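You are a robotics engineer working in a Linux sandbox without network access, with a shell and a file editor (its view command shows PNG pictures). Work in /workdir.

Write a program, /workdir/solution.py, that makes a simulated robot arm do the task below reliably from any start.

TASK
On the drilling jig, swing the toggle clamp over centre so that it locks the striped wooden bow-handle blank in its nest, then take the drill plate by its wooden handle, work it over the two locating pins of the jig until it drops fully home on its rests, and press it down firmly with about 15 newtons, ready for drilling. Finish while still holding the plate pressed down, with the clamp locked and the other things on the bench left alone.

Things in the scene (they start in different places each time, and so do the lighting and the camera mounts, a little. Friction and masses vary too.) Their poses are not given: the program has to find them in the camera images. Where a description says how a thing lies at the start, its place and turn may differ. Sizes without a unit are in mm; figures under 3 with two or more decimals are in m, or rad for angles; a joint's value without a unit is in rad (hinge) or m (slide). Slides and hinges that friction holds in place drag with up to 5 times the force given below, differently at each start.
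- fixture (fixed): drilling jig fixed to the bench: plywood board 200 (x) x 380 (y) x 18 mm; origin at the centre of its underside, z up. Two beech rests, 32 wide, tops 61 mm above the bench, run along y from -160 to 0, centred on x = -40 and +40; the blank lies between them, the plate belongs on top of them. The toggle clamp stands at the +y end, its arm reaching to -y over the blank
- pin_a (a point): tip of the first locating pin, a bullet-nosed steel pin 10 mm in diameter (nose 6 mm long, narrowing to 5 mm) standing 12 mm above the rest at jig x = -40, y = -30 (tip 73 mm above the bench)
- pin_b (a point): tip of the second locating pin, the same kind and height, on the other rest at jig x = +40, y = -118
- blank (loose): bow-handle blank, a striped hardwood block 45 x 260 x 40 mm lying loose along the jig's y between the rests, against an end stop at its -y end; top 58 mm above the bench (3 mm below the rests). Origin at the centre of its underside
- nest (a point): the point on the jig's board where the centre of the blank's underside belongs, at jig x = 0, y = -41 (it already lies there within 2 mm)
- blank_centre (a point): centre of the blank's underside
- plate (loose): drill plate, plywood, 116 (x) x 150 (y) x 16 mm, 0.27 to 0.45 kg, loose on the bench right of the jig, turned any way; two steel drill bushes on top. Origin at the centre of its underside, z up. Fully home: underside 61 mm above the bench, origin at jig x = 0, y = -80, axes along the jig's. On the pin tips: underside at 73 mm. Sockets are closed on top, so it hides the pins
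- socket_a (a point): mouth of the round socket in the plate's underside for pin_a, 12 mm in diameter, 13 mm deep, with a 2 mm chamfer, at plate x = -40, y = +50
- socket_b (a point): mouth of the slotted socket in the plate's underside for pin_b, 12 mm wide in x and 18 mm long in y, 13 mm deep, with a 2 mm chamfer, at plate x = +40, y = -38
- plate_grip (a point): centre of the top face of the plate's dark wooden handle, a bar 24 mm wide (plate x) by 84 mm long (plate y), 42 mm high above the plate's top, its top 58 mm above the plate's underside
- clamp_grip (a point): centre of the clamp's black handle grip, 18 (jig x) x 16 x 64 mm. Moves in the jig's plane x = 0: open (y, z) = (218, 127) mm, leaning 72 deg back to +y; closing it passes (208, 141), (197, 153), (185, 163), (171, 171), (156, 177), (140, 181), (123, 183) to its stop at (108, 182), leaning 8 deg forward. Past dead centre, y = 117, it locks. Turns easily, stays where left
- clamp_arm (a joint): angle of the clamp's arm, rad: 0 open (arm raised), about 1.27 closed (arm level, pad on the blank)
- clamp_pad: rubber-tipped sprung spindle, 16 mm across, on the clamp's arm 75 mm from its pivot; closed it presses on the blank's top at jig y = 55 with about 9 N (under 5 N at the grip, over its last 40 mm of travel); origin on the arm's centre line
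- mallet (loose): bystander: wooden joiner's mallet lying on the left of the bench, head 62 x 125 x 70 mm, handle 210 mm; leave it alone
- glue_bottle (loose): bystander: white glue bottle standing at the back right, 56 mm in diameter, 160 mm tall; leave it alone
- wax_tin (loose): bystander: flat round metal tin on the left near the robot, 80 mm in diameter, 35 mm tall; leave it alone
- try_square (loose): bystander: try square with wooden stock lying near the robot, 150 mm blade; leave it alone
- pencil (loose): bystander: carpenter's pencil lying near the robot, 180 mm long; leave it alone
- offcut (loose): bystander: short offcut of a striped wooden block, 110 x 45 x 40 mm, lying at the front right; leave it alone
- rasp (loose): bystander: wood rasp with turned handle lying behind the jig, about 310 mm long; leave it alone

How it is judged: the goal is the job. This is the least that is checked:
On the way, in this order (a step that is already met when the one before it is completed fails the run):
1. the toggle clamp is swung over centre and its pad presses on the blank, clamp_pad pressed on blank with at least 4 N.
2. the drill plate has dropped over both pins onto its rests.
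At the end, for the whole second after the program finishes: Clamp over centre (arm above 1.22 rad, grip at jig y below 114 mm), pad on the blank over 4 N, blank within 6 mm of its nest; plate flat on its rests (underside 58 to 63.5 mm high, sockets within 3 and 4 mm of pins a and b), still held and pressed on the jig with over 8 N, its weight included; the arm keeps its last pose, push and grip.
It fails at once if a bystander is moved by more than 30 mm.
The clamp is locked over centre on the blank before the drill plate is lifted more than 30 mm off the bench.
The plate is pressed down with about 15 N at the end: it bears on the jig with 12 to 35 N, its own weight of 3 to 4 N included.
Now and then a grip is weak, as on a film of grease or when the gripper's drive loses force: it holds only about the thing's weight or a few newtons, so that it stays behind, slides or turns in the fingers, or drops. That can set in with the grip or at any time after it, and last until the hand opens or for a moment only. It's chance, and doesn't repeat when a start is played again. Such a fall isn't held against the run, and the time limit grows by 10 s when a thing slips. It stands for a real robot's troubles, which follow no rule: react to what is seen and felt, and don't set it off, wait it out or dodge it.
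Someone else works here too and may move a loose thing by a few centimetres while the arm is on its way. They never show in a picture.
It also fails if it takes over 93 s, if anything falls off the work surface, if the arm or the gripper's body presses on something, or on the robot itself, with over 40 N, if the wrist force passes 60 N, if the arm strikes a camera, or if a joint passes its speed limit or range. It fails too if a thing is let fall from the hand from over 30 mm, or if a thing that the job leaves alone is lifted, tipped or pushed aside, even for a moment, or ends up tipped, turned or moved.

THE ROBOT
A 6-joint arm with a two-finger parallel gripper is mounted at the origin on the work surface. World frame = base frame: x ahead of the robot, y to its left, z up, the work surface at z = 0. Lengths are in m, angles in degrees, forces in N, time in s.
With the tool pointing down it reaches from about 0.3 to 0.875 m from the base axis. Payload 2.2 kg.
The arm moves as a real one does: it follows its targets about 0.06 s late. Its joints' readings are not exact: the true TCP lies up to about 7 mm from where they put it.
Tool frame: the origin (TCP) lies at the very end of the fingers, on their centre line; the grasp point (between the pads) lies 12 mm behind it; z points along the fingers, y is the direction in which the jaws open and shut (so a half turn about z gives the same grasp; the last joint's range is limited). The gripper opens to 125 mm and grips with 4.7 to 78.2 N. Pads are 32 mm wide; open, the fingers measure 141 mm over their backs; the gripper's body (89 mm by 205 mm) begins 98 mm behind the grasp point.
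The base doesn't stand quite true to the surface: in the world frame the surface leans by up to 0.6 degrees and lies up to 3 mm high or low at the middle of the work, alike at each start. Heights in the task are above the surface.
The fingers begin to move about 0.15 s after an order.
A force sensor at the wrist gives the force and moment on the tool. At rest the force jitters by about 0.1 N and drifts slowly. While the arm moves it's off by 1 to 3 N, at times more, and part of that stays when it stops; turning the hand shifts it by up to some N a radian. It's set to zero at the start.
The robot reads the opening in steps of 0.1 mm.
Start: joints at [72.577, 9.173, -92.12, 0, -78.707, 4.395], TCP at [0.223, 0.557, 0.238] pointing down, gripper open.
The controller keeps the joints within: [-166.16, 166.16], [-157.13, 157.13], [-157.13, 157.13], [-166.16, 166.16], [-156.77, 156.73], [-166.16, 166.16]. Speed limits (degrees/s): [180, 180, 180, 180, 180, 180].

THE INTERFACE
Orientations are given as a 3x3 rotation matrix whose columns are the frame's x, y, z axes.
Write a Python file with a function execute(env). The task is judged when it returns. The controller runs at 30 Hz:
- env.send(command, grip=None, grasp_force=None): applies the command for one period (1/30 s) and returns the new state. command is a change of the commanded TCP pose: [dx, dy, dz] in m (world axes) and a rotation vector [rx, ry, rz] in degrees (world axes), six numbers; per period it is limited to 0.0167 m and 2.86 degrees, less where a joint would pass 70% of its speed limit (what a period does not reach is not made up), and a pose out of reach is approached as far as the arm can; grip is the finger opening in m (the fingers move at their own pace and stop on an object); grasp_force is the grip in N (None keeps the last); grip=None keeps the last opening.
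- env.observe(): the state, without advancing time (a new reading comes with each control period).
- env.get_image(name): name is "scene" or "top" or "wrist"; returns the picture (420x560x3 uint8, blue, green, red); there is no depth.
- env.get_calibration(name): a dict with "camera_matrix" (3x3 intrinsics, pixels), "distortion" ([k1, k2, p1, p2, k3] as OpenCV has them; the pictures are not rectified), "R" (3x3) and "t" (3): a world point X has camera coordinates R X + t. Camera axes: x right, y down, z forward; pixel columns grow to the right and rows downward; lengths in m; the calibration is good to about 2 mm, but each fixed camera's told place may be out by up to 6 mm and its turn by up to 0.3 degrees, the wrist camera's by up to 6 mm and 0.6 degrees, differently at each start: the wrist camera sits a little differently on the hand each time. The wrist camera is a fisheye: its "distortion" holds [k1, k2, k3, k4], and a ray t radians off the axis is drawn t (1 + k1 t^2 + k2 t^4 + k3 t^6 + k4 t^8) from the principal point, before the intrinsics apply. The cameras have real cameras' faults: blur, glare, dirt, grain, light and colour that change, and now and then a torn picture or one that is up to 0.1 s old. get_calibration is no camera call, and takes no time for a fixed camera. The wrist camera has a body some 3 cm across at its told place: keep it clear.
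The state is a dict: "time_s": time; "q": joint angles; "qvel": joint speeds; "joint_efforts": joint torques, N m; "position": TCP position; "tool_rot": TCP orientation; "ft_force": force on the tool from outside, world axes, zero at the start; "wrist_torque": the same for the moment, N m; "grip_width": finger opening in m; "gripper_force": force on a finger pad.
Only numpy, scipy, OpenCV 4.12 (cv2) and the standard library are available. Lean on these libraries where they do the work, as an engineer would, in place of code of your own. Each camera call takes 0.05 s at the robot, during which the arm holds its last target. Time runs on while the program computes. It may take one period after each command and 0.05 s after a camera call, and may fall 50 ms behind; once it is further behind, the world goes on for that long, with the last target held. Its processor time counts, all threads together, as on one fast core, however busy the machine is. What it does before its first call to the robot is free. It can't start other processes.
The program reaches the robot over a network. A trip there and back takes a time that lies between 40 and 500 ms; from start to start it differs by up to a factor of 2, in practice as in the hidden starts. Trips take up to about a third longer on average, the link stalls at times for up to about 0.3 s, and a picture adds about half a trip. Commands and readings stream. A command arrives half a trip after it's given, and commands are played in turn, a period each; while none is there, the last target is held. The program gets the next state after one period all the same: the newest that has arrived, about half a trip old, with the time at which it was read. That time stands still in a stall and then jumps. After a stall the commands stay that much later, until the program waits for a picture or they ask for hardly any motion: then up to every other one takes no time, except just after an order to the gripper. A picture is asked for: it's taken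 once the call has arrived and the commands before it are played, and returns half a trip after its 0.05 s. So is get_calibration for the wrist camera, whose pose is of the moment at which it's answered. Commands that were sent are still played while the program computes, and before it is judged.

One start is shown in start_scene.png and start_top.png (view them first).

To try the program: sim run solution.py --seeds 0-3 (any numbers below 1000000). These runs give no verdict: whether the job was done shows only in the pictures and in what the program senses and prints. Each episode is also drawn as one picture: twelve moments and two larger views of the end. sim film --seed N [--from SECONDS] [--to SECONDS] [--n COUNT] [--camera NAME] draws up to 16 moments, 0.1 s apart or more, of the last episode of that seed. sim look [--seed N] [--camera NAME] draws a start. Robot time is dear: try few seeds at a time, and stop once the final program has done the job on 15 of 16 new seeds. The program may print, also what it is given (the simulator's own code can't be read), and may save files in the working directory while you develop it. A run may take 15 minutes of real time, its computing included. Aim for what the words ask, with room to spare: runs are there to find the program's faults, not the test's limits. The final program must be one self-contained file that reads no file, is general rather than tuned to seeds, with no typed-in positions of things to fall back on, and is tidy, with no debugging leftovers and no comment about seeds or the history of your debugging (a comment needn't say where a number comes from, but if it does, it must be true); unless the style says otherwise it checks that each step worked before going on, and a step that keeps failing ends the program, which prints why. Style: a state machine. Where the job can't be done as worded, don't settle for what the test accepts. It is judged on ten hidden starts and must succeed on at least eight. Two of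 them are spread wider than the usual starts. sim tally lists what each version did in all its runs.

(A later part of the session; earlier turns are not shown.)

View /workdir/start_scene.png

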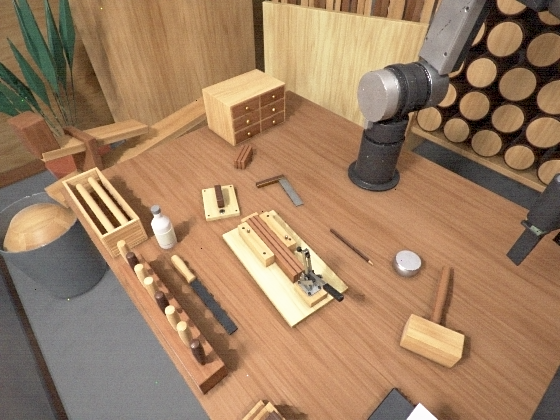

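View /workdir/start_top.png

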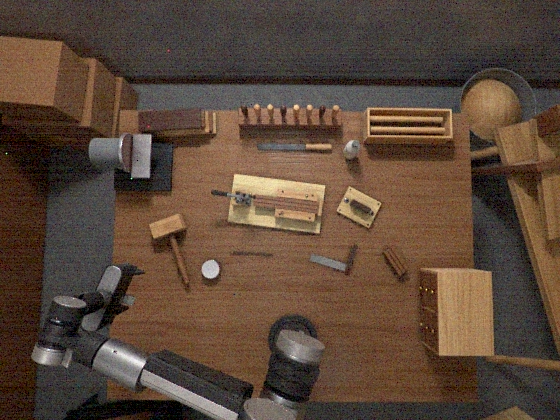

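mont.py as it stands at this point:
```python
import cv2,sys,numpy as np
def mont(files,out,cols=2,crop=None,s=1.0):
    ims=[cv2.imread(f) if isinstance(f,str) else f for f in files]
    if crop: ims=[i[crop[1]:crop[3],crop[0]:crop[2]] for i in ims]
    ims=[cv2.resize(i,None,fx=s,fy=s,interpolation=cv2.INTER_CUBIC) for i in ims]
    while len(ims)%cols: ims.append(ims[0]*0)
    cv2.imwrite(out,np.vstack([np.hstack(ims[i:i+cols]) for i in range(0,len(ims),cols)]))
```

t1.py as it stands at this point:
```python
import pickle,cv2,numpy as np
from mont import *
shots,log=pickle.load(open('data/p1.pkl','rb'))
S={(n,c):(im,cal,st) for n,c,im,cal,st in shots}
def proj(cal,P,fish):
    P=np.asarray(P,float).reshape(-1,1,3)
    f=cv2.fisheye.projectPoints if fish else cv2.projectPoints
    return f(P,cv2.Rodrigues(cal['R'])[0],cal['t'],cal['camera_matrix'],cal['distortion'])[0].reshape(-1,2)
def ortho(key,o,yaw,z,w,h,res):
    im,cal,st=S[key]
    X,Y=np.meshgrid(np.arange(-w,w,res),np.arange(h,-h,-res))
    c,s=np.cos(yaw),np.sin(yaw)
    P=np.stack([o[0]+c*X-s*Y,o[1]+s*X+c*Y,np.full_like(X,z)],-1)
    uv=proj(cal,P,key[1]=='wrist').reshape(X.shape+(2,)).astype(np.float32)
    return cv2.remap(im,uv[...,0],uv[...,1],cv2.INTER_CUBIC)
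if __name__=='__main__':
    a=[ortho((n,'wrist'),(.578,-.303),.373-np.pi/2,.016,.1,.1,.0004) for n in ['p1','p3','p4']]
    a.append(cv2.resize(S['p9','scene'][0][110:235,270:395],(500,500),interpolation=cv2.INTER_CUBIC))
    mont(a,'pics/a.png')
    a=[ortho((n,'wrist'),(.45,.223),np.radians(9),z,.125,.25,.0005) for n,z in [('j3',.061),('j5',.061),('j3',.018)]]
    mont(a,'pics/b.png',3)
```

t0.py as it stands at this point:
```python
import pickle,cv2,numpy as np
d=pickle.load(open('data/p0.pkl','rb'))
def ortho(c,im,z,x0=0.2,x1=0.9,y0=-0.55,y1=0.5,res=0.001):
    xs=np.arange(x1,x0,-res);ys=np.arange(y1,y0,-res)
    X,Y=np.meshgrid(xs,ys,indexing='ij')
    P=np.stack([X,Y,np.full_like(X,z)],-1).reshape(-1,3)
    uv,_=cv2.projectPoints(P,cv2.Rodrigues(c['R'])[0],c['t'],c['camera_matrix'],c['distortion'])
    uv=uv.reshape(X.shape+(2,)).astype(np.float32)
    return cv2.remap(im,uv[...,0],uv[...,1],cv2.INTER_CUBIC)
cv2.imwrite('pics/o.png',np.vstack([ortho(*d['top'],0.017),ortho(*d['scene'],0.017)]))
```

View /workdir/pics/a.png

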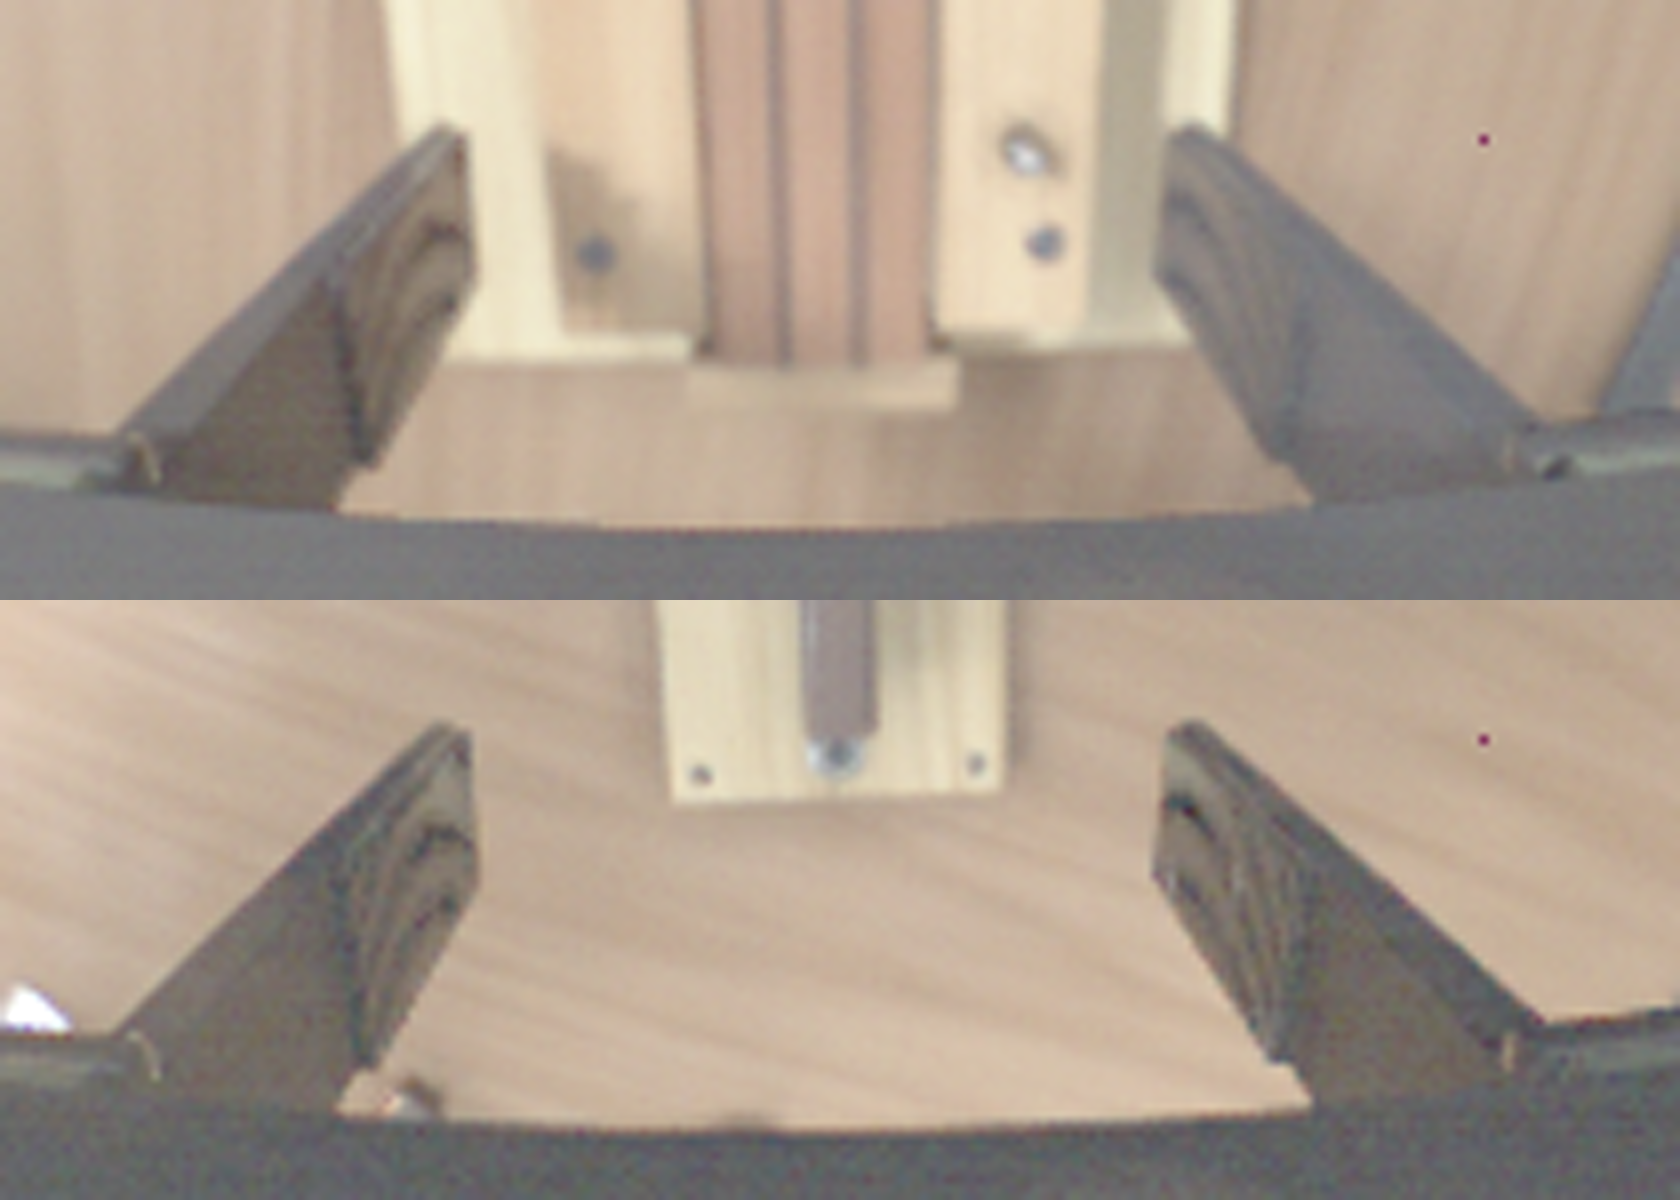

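```bash
cd /workdir; cat > t3.py <<'E'
from t1 import *
from scipy.optimize import least_squares
from scipy.spatial.transform import Rotation as Rot
from scipy.ndimage import map_coordinates
np.set_printoptions(precision=4,suppress=True)
# finger silhouette back-projected on the pad plane
im,cal,st=S['p1','wrist']
g=cv2.GaussianBlur(im[...,1].astype(np.float32),(0,0),.6)
from skimage import measure
E
cat > t3.py <<'E'
from t1 import *
import matplotlib; matplotlib.use('Agg'); import matplotlib.pyplot as plt
E
python3 t3.py; cat > t3.py <<'E'
from t1 import *
out=[]
for key in ['p1','j3']:
  im,cal,st=S[key,'wrist']
  row=[]
  for sgn in (-1,1):
    X,Z=np.meshgrid(np.arange(-.04,.04,.0002),np.arange(.02,-.12,-.0002))
    P=np.stack([X,np.full_like(X,sgn*.0625-.0040),Z],-1)
    W=P.reshape(-1,3)@st['tool_rot'].T+st['position']
    uv=proj(cal,W,True).reshape(X.shape+(2,)).astype(np.float32)
    o=cv2.remap(im,uv[...,0],uv[...,1],cv2.INTER_CUBIC)
    for i in range(0,400,50): o[:,i]=(0,255,0) if i!=200 else (0,0,255)
    for i in range(0,700,50): o[i]=(0,255,0) if i!=100 else (0,0,255)
    out.append(o)
mont(out,'pics/a.png',4)
E
python3 t3.py
```

View /workdir/pics/a.png

```text
Traceback (most recent call last):
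  File "/workdir/t3.py", line 2, in <module>
    import matplotlib; matplotlib.use('Agg'); import matplotlib.pyplot as plt
    ^^^^^^^^^^^^^^^^^
ModuleNotFoundError: No module named 'matplotlib'
```

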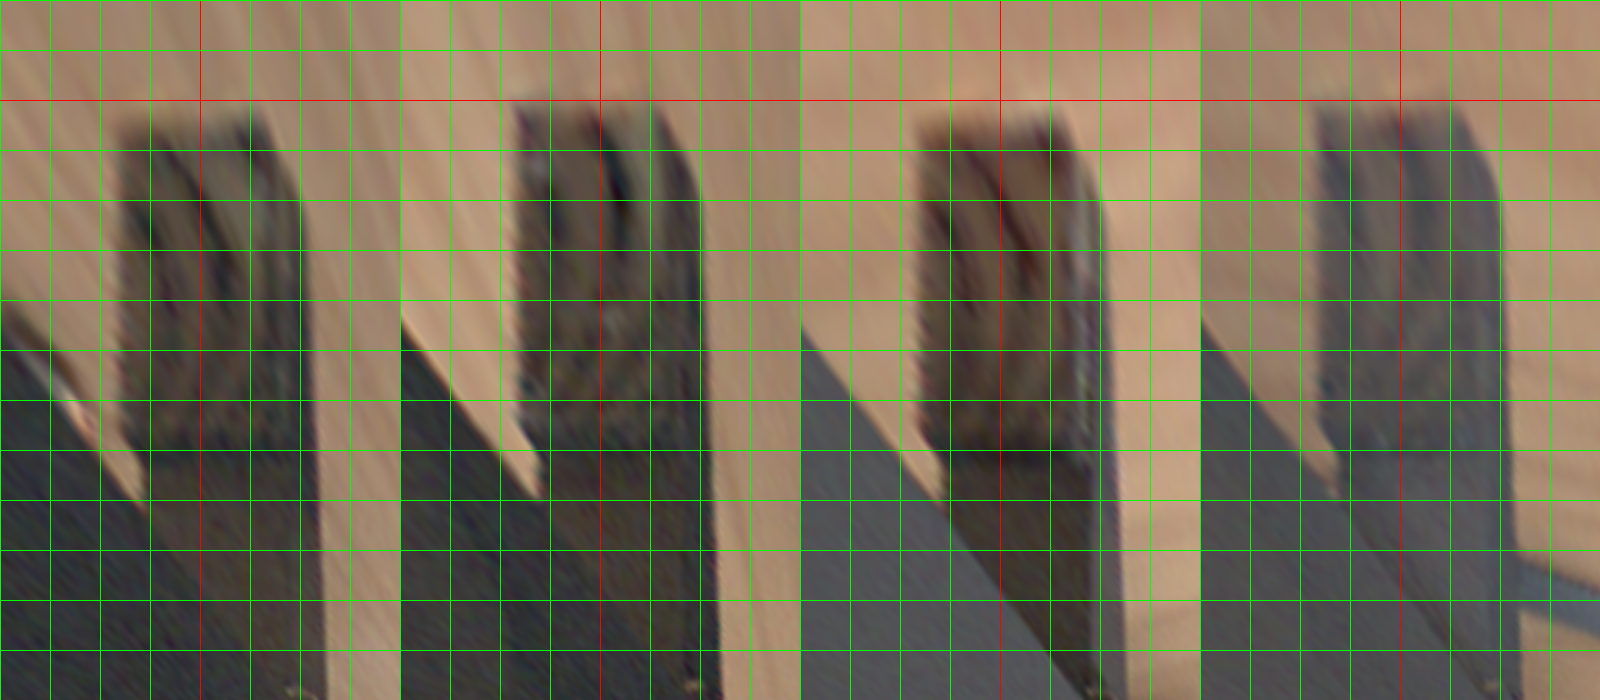

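```bash
cd /workdir; cat > vis.py <<'E'
from dataclasses import dataclass
from enum import Enum, auto

import cv2
import numpy as np
from scipy.ndimage import map_coordinates
from scipy.optimize import least_squares
from scipy.spatial.transform import Rotation

MM = 1e-3
UP = np.array([0.0, 0.0, 1.0])


# ------------------------------------------------------------------ rigid poses (4x4)

def pose(position=(0, 0, 0), rotation=np.eye(3)):
    T = np.eye(4)
    T[:3, :3], T[:3, 3] = rotation, position
    return T


def shift(x=0.0, y=0.0, z=0.0):
    return pose((x, y, z))


def turn(axis, degrees):
    return pose(rotation=Rotation.from_euler(axis, degrees, degrees=True).as_matrix())


def inv(T):
    return np.linalg.inv(T)


def apply(T, points):
    return np.asarray(points) @ T[:3, :3].T + T[:3, 3]


def yaw_of(T):
    return np.degrees(np.arctan2(T[1, 0], T[0, 0]))


def tilt_of(T):
    return np.degrees(np.arccos(min(1.0, abs(T[2, 2]))))


def wrap(degrees):
    return (degrees + 180.0) % 360.0 - 180.0


def levelled(T):
    return shift(*T[:3, 3]) @ turn("z", yaw_of(T))


# ------------------------------------------------------------------ shapes

class Shape:
    """What a thing shows a camera, given in mm in its own frame.

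    lines: (start, end, direction of the brighter side); dots: centres of dark screw
    heads and holes; boxes: (low corner, high corner) of the parts that hide things.
    """

    def __init__(self, lines, dots=(), boxes=(), spacing=6.0):
        points, along, bright = [], [], []
        for start, end, side in lines:
            start, end = np.array(start, float), np.array(end, float)
            length = np.linalg.norm(end - start)
            count = max(2, round(length / spacing))
            points.append(np.linspace(start, end, count))
            along.append(np.tile((end - start) / length, (count, 1)))
            bright.append(np.tile(side, (count, 1)))
        self.points = np.vstack(points) * MM
        self.along, self.bright = np.vstack(along), np.vstack(bright).astype(float)
        self.dots = np.array(dots, float).reshape(-1, 3) * MM
        self.boxes = np.array(boxes, float).reshape(-1, 2, 3) * MM

    def solids(self, T):
        return [(T, box) for box in self.boxes]


def outline(x, y0, y1, z, sign, inset=4):
    """The four sides of a level rectangle, brighter inside (sign 1) or outside (-1)."""
    sides = [((s * x, y0 + inset, z), (s * x, y1 - inset, z), (-s * sign, 0, 0)) for s in (-1, 1)]
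    ends = [((inset - x, y, z), (x - inset, y, z), (0, s * sign, 0)) for y, s in ((y0, 1), (y1, -1))]
    return sides + ends


JIG = Shape(
    lines=outline(100, -190, 190, 18, 1)
    + [((s * 23.5, -155, 61), (s * 23.5, -5, 61), (s, 0, 0)) for s in (-1, 1)],
    dots=[(x, y, 61) for x in (-46, 46) for y in (-20, -140)],
    boxes=[((-56, -160, 18), (56, 0, 60)), ((-32, -187, 18), (32, -169, 54)),
           ((-32, 92, 18), (32, 178, 62)), ((-24, 45, 62), (24, 170, 165)),
           ((-12, 130, 90), (12, 255, 150))],
    spacing=8.0)

PLATE = Shape(
    lines=outline(58, -75, 75, 16, 1) + outline(12, -42, 42, 57, -1)[:2],
    dots=[(x, y, 16) for x in (-47, 47) for y in (-64, 64)] + [(0, -58, 19), (0, 58, 19)],
    boxes=[((-58, -75, 0), (58, 75, 15)), ((-11, -42, 16), (11, 42, 55))],
    spacing=5.0)

OPEN_FINGERS = Shape(
    lines=[line for s in (-1, 1) for line in (
        ((-12, s * 62.5, 0), (8, s * 62.5, 0), (0, 0, 1)),
        ((-16, s * 62.5, -8), (-16, s * 62.5, -52), (-1, 0, 0)),
        ((16, s * 67.7, -12), (16, s * 70.5, -85), (1, 0, 0)))],
    spacing=3.0)


def hand_solids(tool, opening):
    """The gripper's body and fingers, with a margin, as boxes that hide things."""
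    half = opening / 2 / MM
    boxes = [((-50, -110, -200), (49, 110, -107)), ((-22, -half - 45, -120), (22, half + 45, -92)),
             ((-20, half - 3, -110), (20, half + 13, 3)), ((-20, -half - 13, -110), (20, 3 - half, 3))]
    return [(tool, np.array(box) * MM) for box in boxes]


# ------------------------------------------------------------------ vision

class View:
    """One picture with its camera's model and pose, and the solids that block it."""

    def __init__(self, image, calibration, camera, fisheye, solids=()):
        self.image = image
        self.K = np.asarray(calibration["camera_matrix"], float)
        self.distortion = np.asarray(calibration["distortion"], float)
        self.camera, self.fisheye, self.solids = camera, fisheye, list(solids)
        self.grey = cv2.GaussianBlur(image[..., 1].astype(np.float32), (0, 0), 0.7)
        log = np.log(self.grey + 12)
        self.gradient = [cv2.Sobel(log, cv2.CV_32F, *d, scale=1 / 8) for d in ((1, 0), (0, 1))]
        self.spots = cv2.GaussianBlur(log, (0, 0), 2.6) - cv2.GaussianBlur(log, (0, 0), 1.0)

    def project(self, points):
        local = apply(inv(self.camera), points).reshape(-1, 1, 3)
        if not len(local):
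            return np.zeros((0, 2))
        model = cv2.fisheye.projectPoints if self.fisheye else cv2.projectPoints
        return model(local, np.zeros(3), np.zeros(3), self.K, self.distortion)[0].reshape(-1, 2)

    def sees(self, points, solids=()):
        """Which points lie in the picture with no box between them and the camera."""
        pixels = self.project(points)
        seen = np.all((pixels > 8) & (pixels < np.array(self.grey.shape[::-1]) - 8), axis=1)
        for T, (low, high) in [*self.solids, *solids]:
            eye = apply(inv(T), self.camera[:3, 3])
            rays = apply(inv(T), points) - eye + 1e-12
            a, b = (low - eye) / rays, (high - eye) / rays
            enter, leave = np.minimum(a, b).max(axis=1), np.maximum(a, b).min(axis=1)
            seen &= ~((enter < leave) & (enter < 1) & (leave > 0))
        return seen

    @staticmethod
    def sample(picture, pixels):
        return map_coordinates(picture, [pixels[..., 1], pixels[..., 0]], order=1, mode="nearest")

    def find_edges(self, T, shape, keep, reach):
        """Pixels of the edges nearest the shape's lines, their normals and strengths."""
        points = shape.points[keep]
        at = self.project(apply(T, points))
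        along = self.project(apply(T, points + MM * shape.along[keep])) - at
        side = self.project(apply(T, points + MM * shape.bright[keep])) - at
        along /= np.linalg.norm(along, axis=1, keepdims=True)
        normal = along[:, ::-1] * (1, -1)
        normal *= np.sign(np.sum(normal * side, axis=1, keepdims=True))
        steps = np.arange(-reach, reach + 0.01, 0.5)
        rays = at[:, None] + steps[:, None] * normal[:, None]
        grey = [sum(self.sample(self.grey, rays + d * normal[:, None] + k * along[:, None])
                    for k in (-1, 0, 1)) for d in (0.7, -0.7)]
        rise = (grey[0] - grey[1]) / (grey[0] + grey[1] + 60).mean(axis=1, keepdims=True)
        best = np.argmax(rise * np.exp(-0.5 * (steps / reach) ** 2), axis=1).clip(1, len(steps) - 2)
        rows = np.arange(len(at))
        before, peak, after = (rise[rows, best + k] for k in (-1, 0, 1))
        fraction = (0.5 * (before - after) / np.minimum(before - 2 * peak + after, -1e-6)).clip(-1, 1)
        return at + (steps[best] + 0.5 * fraction)[:, None] * normal, normal, peak

    def find_dots(self, T, dots, reach):
        """Pixels of the dark spots nearest the given dots, and their strengths."""
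        steps = np.arange(-reach, reach + 0.01, 0.5)
        grid = np.stack(np.meshgrid(steps, steps), axis=-1).reshape(-1, 2)
        pixels = self.project(apply(T, dots))[:, None] + grid
        score = self.sample(self.spots, pixels) * np.exp(-0.5 * np.sum(grid ** 2, axis=1) / reach ** 2)
        centres = pixels[np.arange(len(dots)), score.argmax(axis=1)]
        patch = np.stack(np.meshgrid(*[np.arange(-2, 2.1, 0.5)] * 2), axis=-1).reshape(-1, 2)
        peak = self.sample(self.spots, centres)
        weight = np.maximum(self.sample(self.spots, centres[:, None] + patch) - 0.5 * peak[:, None], 1e-9)
        return centres + weight @ patch / weight.sum(axis=1, keepdims=True), peak


@dataclass
class Fit:
    pose: np.ndarray
    support: float  # share of the visible outline that lies on an edge in the picture
    dots: int       # screw heads and holes found where they belong


def fit_shape(view, shape, guess, slack=(30, 30, 10), turn_slack=(1, 1, 10), solids=(),
              reaches=(8, 5, 3, 2)):
    """Pulls a shape onto its edges and dots. Slacks (mm, degrees) say how unsure the guess is."""
    scale = np.r_[np.array(slack) * MM, np.radians(turn_slack)]

    def moved(x):
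        return guess @ pose(x[:3] * scale[:3], Rotation.from_rotvec(x[3:] * scale[3:]).as_matrix())

    x = np.zeros(6)
    for reach in reaches:
        T = moved(x)
        blocking = [*solids, *shape.solids(T)]
        keep = view.sees(apply(T, shape.points), blocking)
        if keep.sum() < 20:
            return Fit(guess, 0.0, 0)
        edges, normals, rise = view.find_edges(T, shape, keep, reach)
        dots = shape.dots[view.sees(apply(T, shape.dots), blocking)]
        spots, depth = view.find_dots(T, dots, reach)
        dots, spots = dots[depth > 0.03], spots[depth > 0.03]
        points = np.vstack([shape.points[keep], dots])
        weight = (rise / 0.03).clip(0, 1)

        def misses(x):
            pixels = view.project(apply(moved(x), points))
            return np.sum((pixels[:len(edges)] - edges) * normals, axis=1), pixels[len(edges):] - spots

        def residuals(x):
            off_edge, off_dot = misses(x)
            soft = reach / 5
            return np.r_[weight * soft * np.arctan(off_edge / soft),
                         2 * soft * np.arctan(off_dot.ravel() / soft), x]

        x = least_squares(residuals, x, diff_step=None, max_nfev=8, ftol=1e-3).x
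    off_edge, off_dot = misses(x)
    return Fit(moved(x), np.mean((np.abs(off_edge) < 0.8) & (rise > 0.012)),
               int(np.sum(np.linalg.norm(off_dot, axis=1) < 1.2)))


def search_shape(view, shape, region, yaws, height=0.0, count=3, cell=0.004):
    """The level poses in a region (x0, x1, y0, y1) whose outline best matches the picture."""
    half = int(np.linalg.norm(shape.points[:, :2], axis=1).max() / cell) + 2
    xs = np.arange(region[0] - half * cell, region[1] + half * cell, cell)
    ys = np.arange(region[2] - half * cell, region[3] + half * cell, cell)
    X, Y = np.meshgrid(xs, ys)
    levels, level_of = np.unique(shape.points[:, 2], return_inverse=True)
    fields = []
    for z in levels:
        ground = np.stack([X.ravel(), Y.ravel(), np.full(X.size, z + height)], axis=1)
        pixels = view.project(ground).reshape(*X.shape, 2)
        flat = cv2.GaussianBlur(np.log(view.sample(view.grey, pixels) + 12), (0, 0), 1.0)
        dy, dx = np.gradient(flat)
        seen = view.sees(ground).reshape(X.shape)
        fields += [g * seen / (np.hypot(dx, dy) + 0.02) for g in (dx, dy)]
    field = np.dstack(fields).astype(np.float32)
    scores = []
    for yaw in yaws:
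        R = turn("z", yaw)
        cols, rows = (np.round(apply(R, shape.points)[:, :2] / cell).astype(int) + half).T
        template = np.zeros((2 * half + 1, 2 * half + 1, len(fields)), np.float32)
        for axis in (0, 1):
            np.add.at(template, (rows, cols, 2 * level_of + axis), apply(R, shape.bright)[:, axis])
        scores.append(cv2.matchTemplate(field, template, cv2.TM_CCORR) / len(rows))
    scores, found = np.array(scores), []
    for _ in range(count):
        k, row, col = np.unravel_index(scores.argmax(), scores.shape)
        found.append((scores[k, row, col], shift(xs[col + half], ys[row + half], height) @ turn("z", yaws[k])))
        scores[:, max(row - 8, 0):row + 9, max(col - 8, 0):col + 9] = -1
    return found
E
cat > dbg.py <<'E'
from vis import *
from mont import mont
import pickle,time
np.set_printoptions(precision=2,suppress=True,linewidth=160)
def campose(c): return inv(pose(c['t'],c['R']))
def toolpose(s): return pose(s['position'],s['tool_rot'])
def desc(T): return np.r_[T[:3,3]*1000,Rotation.from_matrix(T[:3,:3]).as_euler('ZYX',degrees=True)]
def draw(v,items,s=3,crop=(150,60,410,290)):
    im=cv2.resize(v.image,None,fx=s,fy=s,interpolation=cv2.INTER_CUBIC)
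    for sh,T,sol in items:
        for P,c in ((sh.points,(0,255,0)),(sh.dots,(0,0,255))):
            if not len(P): continue
            W=apply(T,P);W=W[v.sees(W,[*sol,*sh.solids(T)])]
            for u in v.project(W): cv2.circle(im,tuple(np.round((u+.5)*s-.5).astype(int)),1,c,-1)
    return im[crop[1]*s:crop[3]*s,crop[0]*s:crop[2]*s]
E
cat > t4.py <<'E'
from dbg import *
shots,log=pickle.load(open('data/p1.pkl','rb'))
S={(n,c):(im,cal,st) for n,c,im,cal,st in shots}
ims=[]
for n in 'j1 j2 j3 j4 j5 p1 p2 p3 p4'.split():
    im,cal,st=S[n,'wrist'];v=View(im,cal,campose(cal),True);t=time.process_time()
    f=fit_shape(v,OPEN_FINGERS,toolpose(st),(6,6,6),(.5,.5,.5))
    print(n,desc(inv(toolpose(st))@f.pose),f.support,time.process_time()-t)
    if n=='j3': mount=inv(f.pose)@v.camera
for n in 'j1 j2 j3 j4 j5 p1 p2 p3 p4 p5 p7 p8'.split():
    im,cal,st=S[n,'wrist'];T=toolpose(st);v=View(im,cal,T@mount,True,hand_solids(T,st['grip_width']));t=time.process_time()
    items=[];sol=[]
    if n[0]=='p':
        g=shift(.578,-.303,0)@turn('z',21.4-90) if n<'p6' else T@turn('x',180)@turn('z',-90)@shift(0,0,-.04)
        f=fit_shape(v,PLATE,g,turn_slack=(3,3,10));items.append((PLATE,f.pose,[]));sol=PLATE.solids(f.pose)
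        print(n,'plate',desc(f.pose),f.support,f.dots,time.process_time()-t)
    if n[0]=='j' or n>'p6':
        f=fit_shape(v,JIG,shift(.45,.223,0)@turn('z',9),solids=sol);items.append((JIG,f.pose,sol))
        print(n,'jig',desc(f.pose),f.support,f.dots,time.process_time()-t)
    ims.append(draw(v,items))
mont([ims[i] for i in (0,2,4,7,9,11)],'pics/a.png',2)
d=pickle.load(open('data/p0.pkl','rb'));cal=d['top'][0]
for s in range(10,46):
    v=View(cv2.imread(f'looks/top_{s}.png'),cal,campose(cal),False);t=time.process_time()
    J=search_shape(v,JIG,(.3,.85,-.2,.45),np.arange(-45,46,3.));P=search_shape(v,PLATE,(.25,.85,-.6,.1),np.arange(0,180,6.))
    print(s,np.array([a for a,b in J]),desc(J[0][1])[[0,1,3]],np.array([a for a,b in P]),desc(P[0][1])[[0,1,3]],round(time.process_time()-t,2))
E
python3 t4.py
```

View /workdir/pics/a.png

```text
j1 [ 0.09 -4.37 -2.51 -0.1  -0.35  0.09] 0.9891304347826086 0.01598915599999995
j2 [ 0.03 -3.91 -1.7   0.11 -0.3  -0.04] 0.9347826086956522 0.01690510600000006
j3 [-0.03 -4.33 -3.19 -0.1  -0.36  0.05] 0.9891304347826086 0.012725839000000017
j4 [ 0.06 -4.28 -3.62 -0.1  -0.31  0.08] 0.9565217391304348 0.012686889000000034
j5 [ 0.12 -4.25 -3.72 -0.18 -0.26  0.08] 1.0 0.01292292000000006
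p1 [-0.02 -4.36 -2.88 -0.04 -0.38  0.03] 1.0 0.012963020000000158
p2 [ 0.06 -4.39 -2.7  -0.08 -0.24  0.08] 0.9891304347826086 0.012927899999999992
p3 [-0.04 -4.4  -2.76 -0.11 -0.31  0.07] 0.9891304347826086 0.012728228999999924
p4 [ 0.21 -4.29 -3.65 -0.01 -0.19  0.04] 0.8260869565217391 0.012952230000000009
j1 jig [452.47 212.66  -4.42  10.34   0.    -0.08] 1.0 0 0.013345629999999886
j2 jig [452.46 212.82   0.34  10.38   0.     0.02] 1.0 0 0.01521105399999989
j3 jig [449.61 213.03  -5.67  10.3    0.55   0.62] 0.9829059829059829 2 0.021410474000000068
j4 jig [450.97 211.73  -4.94  10.26   0.69   0.75] 0.9157894736842105 2 0.01941048000000012
j5 jig [450.03 212.81  -5.01  10.28   0.88   0.83] 0.8859649122807017 2 0.021396103000000055
p1 plate [ 581.71 -309.96   -7.89  -66.78    0.94    0.58] 1.0 3 0.015407602999999881
p2 plate [ 581.14 -310.44   -8.74  -66.75    0.74    0.24] 1.0 3 0.01547412299999995
p3 plate [ 580.44 -310.29   -8.9   -66.7     0.74    0.2 ] 0.9801980198019802 3 0.019612870000000004
p4 plate [ 579.56 -311.24   -9.44  -67.03    1.03    0.45] 0.9636363636363636 3 0.016276935000000048
p5 plate [ 578.2  -302.2    -8.85  -68.77    0.46    0.59] 0.9464285714285714 3 0.017135106999999872
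p7 plate [462.26 142.99 200.39   8.87   0.82   0.47] 0.75 3 0.016344784999999806
p7 jig [450.02 213.4   -4.35  10.09   0.13   0.07] 1.0 0 0.031941878999999895
p8 plate [461.75 142.95  82.4    8.61   1.48   0.06] 0.4107142857142857 3 0.016419874999999973
p8 jig [450.57 212.73  -5.23  10.16   0.28   0.63] 1.0 0 0.032732389999999834
10 [0.86 0.58 0.55] [572. 112.  -9.] [0.87 0.52 0.48] [ 466. -196.  162.] 0.69
11 [0.76 0.51 0.48] [496. 128.  -9.] [0.66 0.43 0.38] [ 454. -248.   36.] 0.61
12 [0.83 0.56 0.54] [576. 160.  -9.] [0.85 0.47 0.43] [ 462. -184.    6.] 0.64
13 [0.84 0.61 0.53] [544.  76.  -6.] [0.83 0.51 0.43] [ 498. -204.   84.] 0.63
14 [0.84 0.55 0.52] [636. 132.   6.] [0.83 0.48 0.47] [ 458. -412.   60.] 0.62
15 [0.81 0.54 0.5 ] [536. 200. -12.] [0.74 0.47 0.43] [ 610. -192.  162.] 0.63
16 [0.86 0.59 0.51] [504. -28.  -3.] [0.85 0.54 0.53] [ 386. -384.  168.] 0.6
17 [0.86 0.58 0.53] [496.  12.  -6.] [0.87 0.5  0.47] [ 558. -356.    6.] 0.62
18 [0.83 0.57 0.52] [616.  64. -12.] [0.81 0.48 0.47] [ 634. -292.  102.] 0.62
19 [0.82 0.57 0.5 ] [444. 208.  -9.] [0.85 0.43 0.42] [ 494. -264.   54.] 0.62
20 [0.85 0.56 0.51] [652.  56.   0.] [0.85 0.49 0.49] [ 502. -424.   60.] 0.62
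21 [0.85 0.56 0.54] [584.  12.  -9.] [0.87 0.47 0.45] [ 450. -408.   30.] 0.62
22 [0.88 0.55 0.52] [528. -12.   3.] [0.87 0.5  0.49] [ 450. -316.    6.] 0.64
23 [0.82 0.54 0.51] [544.  16.  -9.] [0.83 0.44 0.4 ] [ 506. -356.  162.] 0.6
24 [0.88 0.58 0.54] [476.  32.  -3.] [0.87 0.55 0.53] [ 574. -372.  114.] 0.62
25 [0.84 0.55 0.53] [480. -28.  -3.] [0.75 0.49 0.44] [ 414. -460.  174.] 0.64
26 [0.84 0.57 0.54] [488. 124.   3.] [0.83 0.55 0.51] [ 518. -360.  138.] 0.62
27 [0.84 0.55 0.55] [488. -40.  -6.] [0.87 0.52 0.46] [ 486. -376.   12.] 0.61
28 [0.83 0.55 0.51] [508.  48. -12.] [0.83 0.64 0.63] [ 422. -244.  156.] 0.61
29 [0.87 0.56 0.52] [504.  72.  -6.] [0.86 0.5  0.48] [ 570. -276.   18.] 0.61
30 [0.87 0.58 0.56] [480.  72.   3.] [0.87 0.6  0.48] [ 426. -336.   48.] 0.6
31 [0.85 0.55 0.53] [628.   0.  -3.] [0.86 0.69 0.61] [ 490. -308.   42.] 0.6
32 [0.82 0.59 0.56] [640.  72.  -3.] [0.79 0.45 0.42] [ 554. -256.  114.] 0.61
33 [0.83 0.55 0.52] [604. 144.  -9.] [0.86 0.49 0.44] [ 390. -392.    6.] 0.59
34 [0.86 0.57 0.52] [604.  92.   0.] [0.85 0.58 0.5 ] [ 438. -256.   78.] 0.62
35 [0.82 0.56 0.54] [608.  16.   9.] [0.85 0.56 0.48] [ 470. -288.   30.] 0.59
36 [0.76 0.54 0.5 ] [512. 164.  -3.] [0.75 0.42 0.41] [ 466. -356.    6.] 0.61
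37 [0.83 0.56 0.51] [604. -16.   3.] [0.84 0.45 0.42] [ 386. -348.   54.] 0.6
38 [0.85 0.53 0.49] [612. -52.   0.] [0.86 0.47 0.46] [ 418. -408.   24.] 0.6
39 [0.77 0.51 0.48] [456. 224.  -6.] [0.81 0.45 0.42] [ 522. -248.   96.] 0.6
40 [0.86 0.58 0.51] [572.  20.  -9.] [0.88 0.46 0.45] [ 518. -348.   18.] 0.58
41 [0.85 0.54 0.52] [564. 108.   6.] [0.85 0.49 0.47] [ 462. -340.  138.] 0.62
42 [0.86 0.56 0.53] [536. 152.   0.] [0.81 0.45 0.41] [ 522. -272.  132.] 0.59
43 [0.85 0.54 0.53] [540.  80.   6.] [0.87 0.54 0.52] [ 530. -268.  126.] 0.61
44 [0.86 0.55 0.5 ] [560.  20.   9.] [0.86 0.48 0.47] [ 526. -360.   60.] 0.59
45 [0.84 0.56 0.52] [628.  44.   6.] [0.88 0.52 0.5 ] [ 474. -268.   66.] 0.59
```

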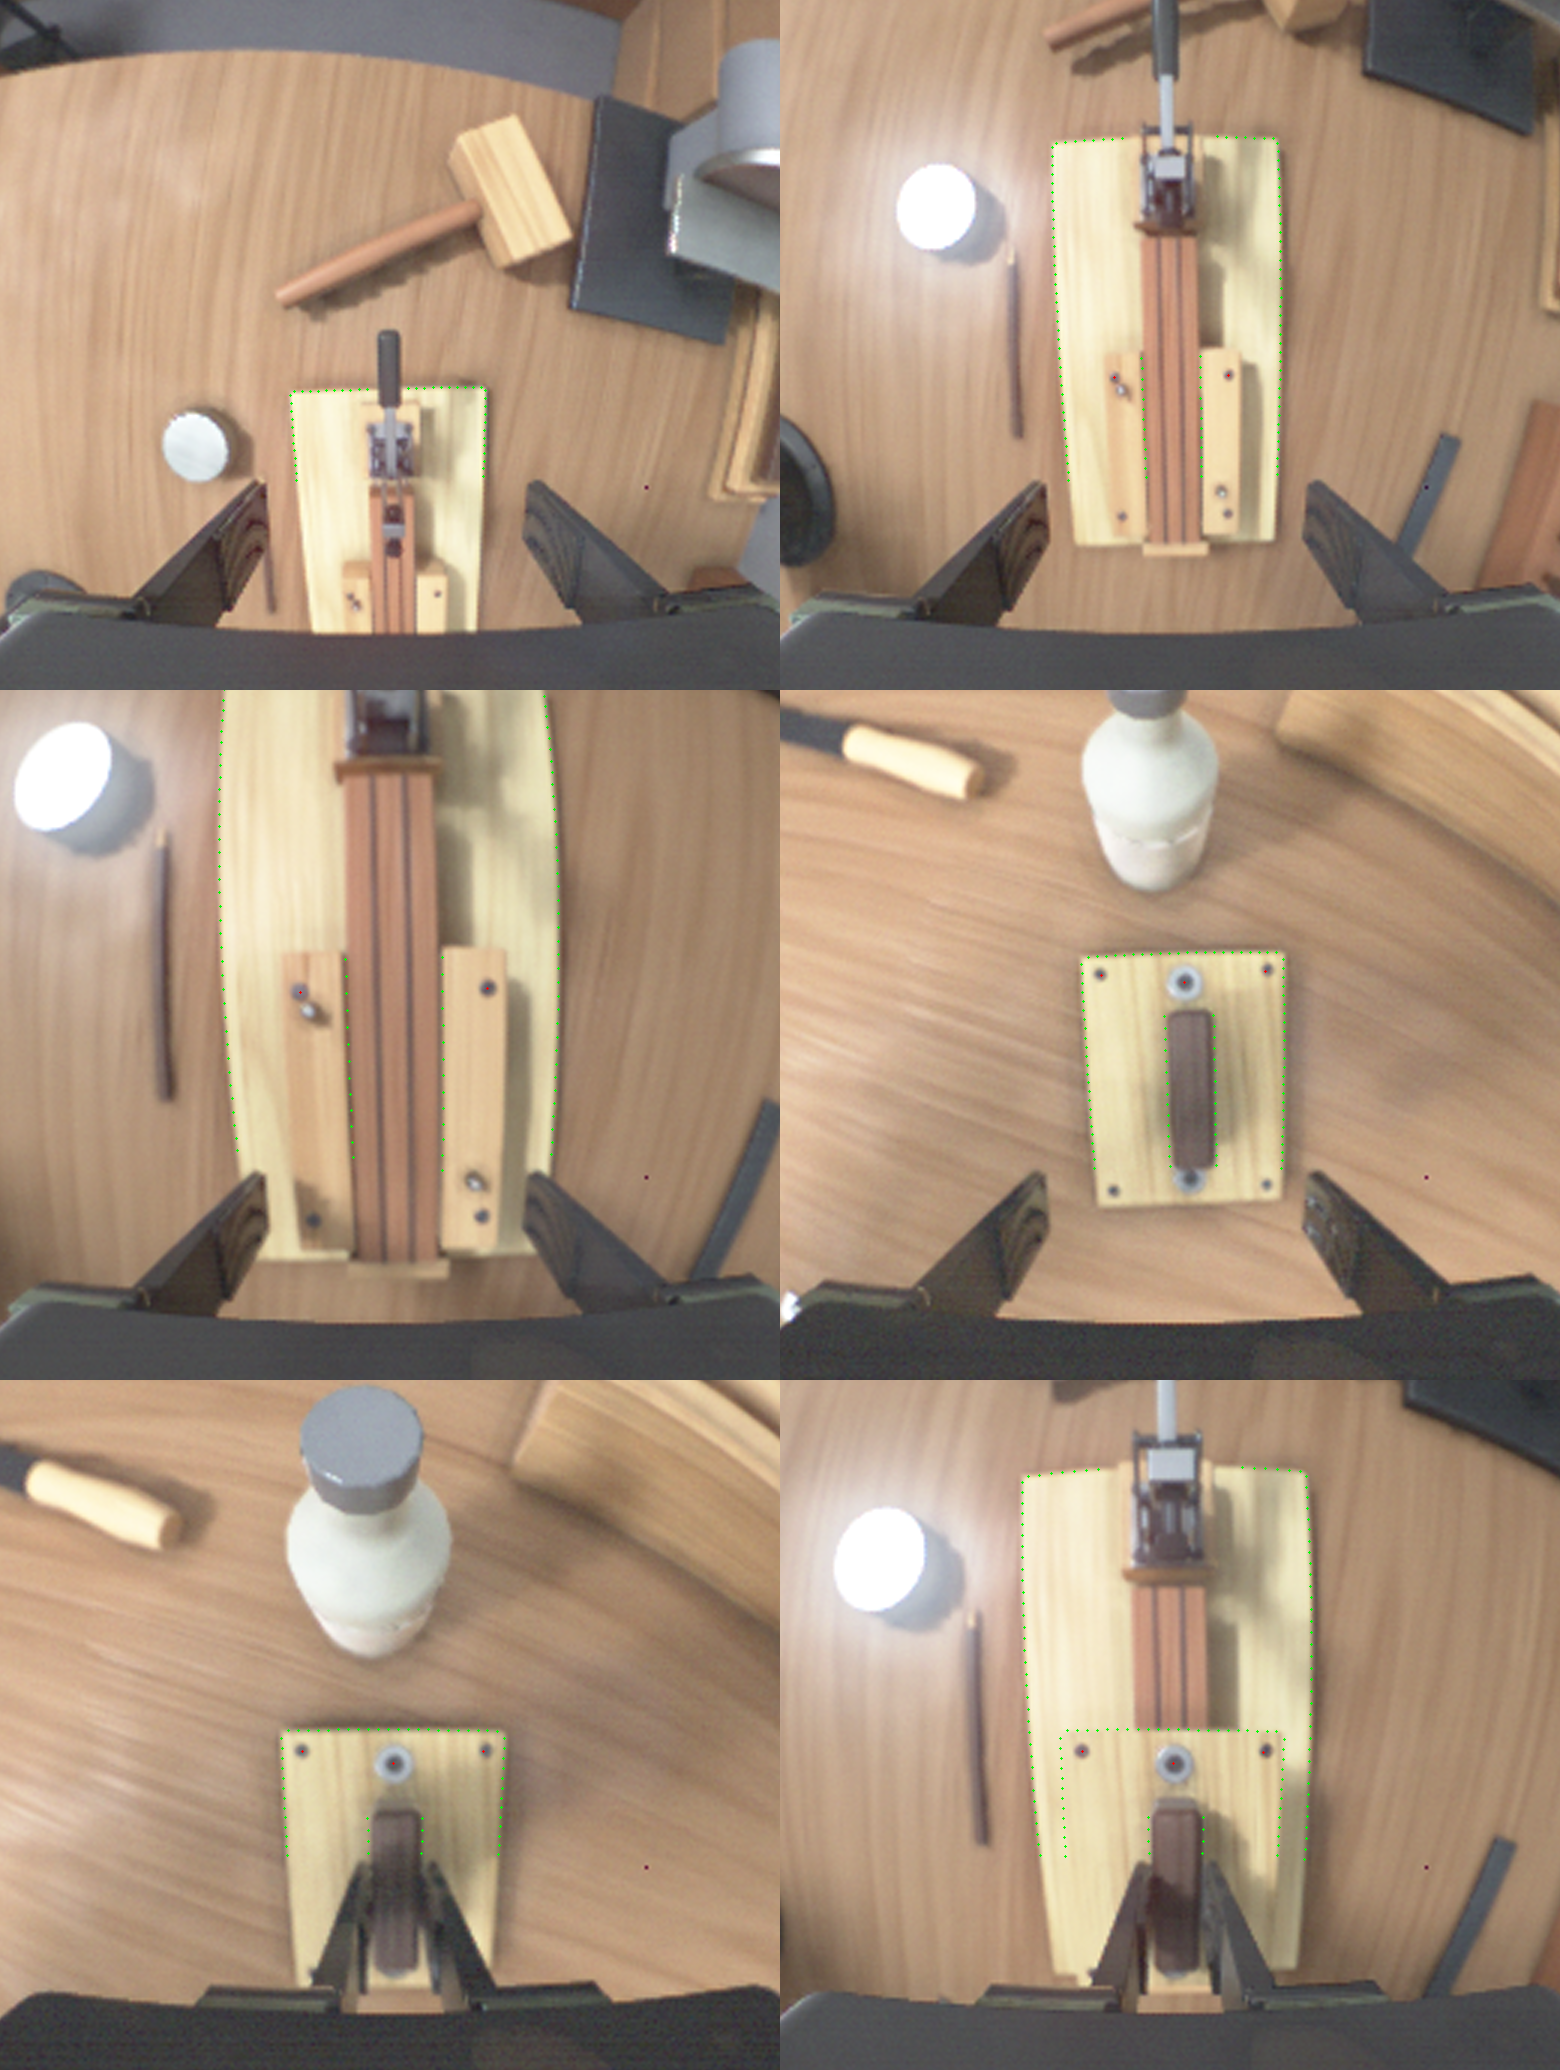

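```bash
cd /workdir; python3 - <<'E'
s=open('vis.py').read()
a=s.index("    boxes = [((-50, -110, -200)");b=s.index("    return [(tool, np.array(box)")
s=s[:a]+'''    boxes = [((-45, -105, -200), (45, 105, -154)), ((-15, -105, -160), (15, 105, -109)),
             ((-18, half - 3, -110), (19, half + 11, 3)), ((-18, -half - 11, -110), (19, 3 - half, 3)),
             ((-18, half, -120), (19, half + 50, -100)), ((-18, -half - 50, -120), (19, -half, -100))]
'''+s[b:]
open('vis.py','w').write(s)
E
cat > t5.py <<'E'
from dbg import *
shots,log=pickle.load(open('data/p1.pkl','rb'))
S={(n,c):(im,cal,st) for n,c,im,cal,st in shots}
ims=[]
im,cal,st=S['j3','wrist'];v=View(im,cal,campose(cal),True)
mount=inv(fit_shape(v,OPEN_FINGERS,toolpose(st),(6,6,6),(.5,.5,.5)).pose)@v.camera
import copy
for n in 'j3 j4 j5 p1 p2 p3 p4 p7'.split():
    im,cal,st=S[n,'wrist'];T=toolpose(st);v=View(im,cal,T@mount,True,hand_solids(T,st['grip_width']))
    if n=='p7':
        X,Y=np.meshgrid(np.arange(-.3,1.2,.005),np.arange(-.6,.8,.005));W=np.c_[X.ravel(),Y.ravel(),0*X.ravel()]
        o=v.image.copy()
        for u in v.project(W[~v.sees(W)]): o[min(int(u[1]+.5),419),min(int(u[0]+.5),559)]=(0,255,0)
        ims.append(cv2.resize(o[60:290,150:410],None,fx=3,fy=3));break
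    sh=PLATE if n[0]=='p' else JIG
    g=shift(.578,-.303,0)@turn('z',21.4-90) if n[0]=='p' else shift(.45,.223,0)@turn('z',9)
    f=fit_shape(v,sh,g);print(n,desc(f.pose),f.support,f.dots)
    s2=copy.copy(sh);s2.dots=sh.dots[:0];f2=fit_shape(v,s2,g);print('   edges only',desc(f2.pose))
    sp,d=v.find_dots(f2.pose,sh.dots,2)
    print('   ',*[np.r_[least_squares(lambda x:v.project(apply(f2.pose,[np.r_[x*MM,D[2]]]))[0]-u,D[:2]/MM).x,k] for D,u,k in zip(sh.dots,sp,d)])
    ims.append(draw(v,[(sh,f.pose,[])]))
mont([ims[i] for i in (0,2,6,7)],'pics/a.png',2)
E
python3 t5.py
```

View /workdir/pics/a.png

```text
j3 [449.63 213.07  -5.99  10.32   0.54   0.83] 0.9565217391304348 4
   edges only [449.32 213.88  -6.24  10.27  -0.09   0.49]
    [-44.98 -22.27   0.16] [ -45.64 -142.21    0.15] [ 46.78 -21.07   0.16] [  47.25 -141.43    0.12]
j4 [450.95 211.71  -4.94  10.24   0.62   0.79] 0.8652482269503546 4
   edges only [450.42 212.45  -5.1   10.15  -0.16   0.56]
    [-45.   -21.52   0.19] [ -45.18 -141.91    0.19] [ 47.32 -20.91   0.27] [  47.42 -141.43    0.19]
j5 [450.03 212.55  -4.89  10.26   0.78   0.85] 0.8561151079136691 4
   edges only [449.42 213.    -5.02  10.15  -0.23   0.67]
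    [-44.72 -21.16   0.14] [ -46.1  -141.63    0.18] [ 47.65 -20.4    0.28] [  47.45 -141.15    0.24]
p1 [ 581.63 -310.2    -8.    -66.69    0.58    0.11] 1.0 6
   edges only [ 581.61 -310.13   -8.01  -66.69    0.6     0.05]
    [-46.39 -64.15   0.06] [-47.02  64.02   0.08] [ 46.71 -64.1    0.03] [47.65 64.17  0.06] [  0.63 -55.9    0.17] [ 0.44 57.63  0.2 ]
p2 [ 581.02 -310.56   -8.4   -66.69    0.45   -0.13] 0.9846153846153847 5
   edges only [ 580.91 -310.56   -8.76  -66.71    0.44   -0.14]
    [-46.93 -64.65   0.15] [-47.52  64.43   0.19] [ 47.55 -64.29   0.09] [48.08 64.59  0.16] [ -0.06 -57.61   0.14] [ 0.56 58.05  0.24]
p3 [ 580.35 -310.43   -8.46  -66.63    0.48   -0.  ] 0.9692307692307692 6
   edges only [ 580.3  -310.39   -8.84  -66.62    0.51   -0.04]
    [-47.23 -64.78   0.2 ] [-47.36  64.86   0.23] [ 47.93 -64.73   0.13] [48.43 64.66  0.19] [  0.54 -58.04   0.18] [ 0.51 58.05  0.27]
p4 [ 579.39 -311.51   -9.05  -66.81    0.39   -0.22] 0.9384615384615385 5
   edges only [ 579.29 -311.51   -9.29  -66.84    0.29   -0.28]
    [-46.93 -65.12   0.17] [-47.55  64.56   0.23] [ 48.01 -63.94   0.14] [48.25 64.63  0.2 ] [ -1.84 -59.01   0.09] [ 0.6  57.81  0.24]
```

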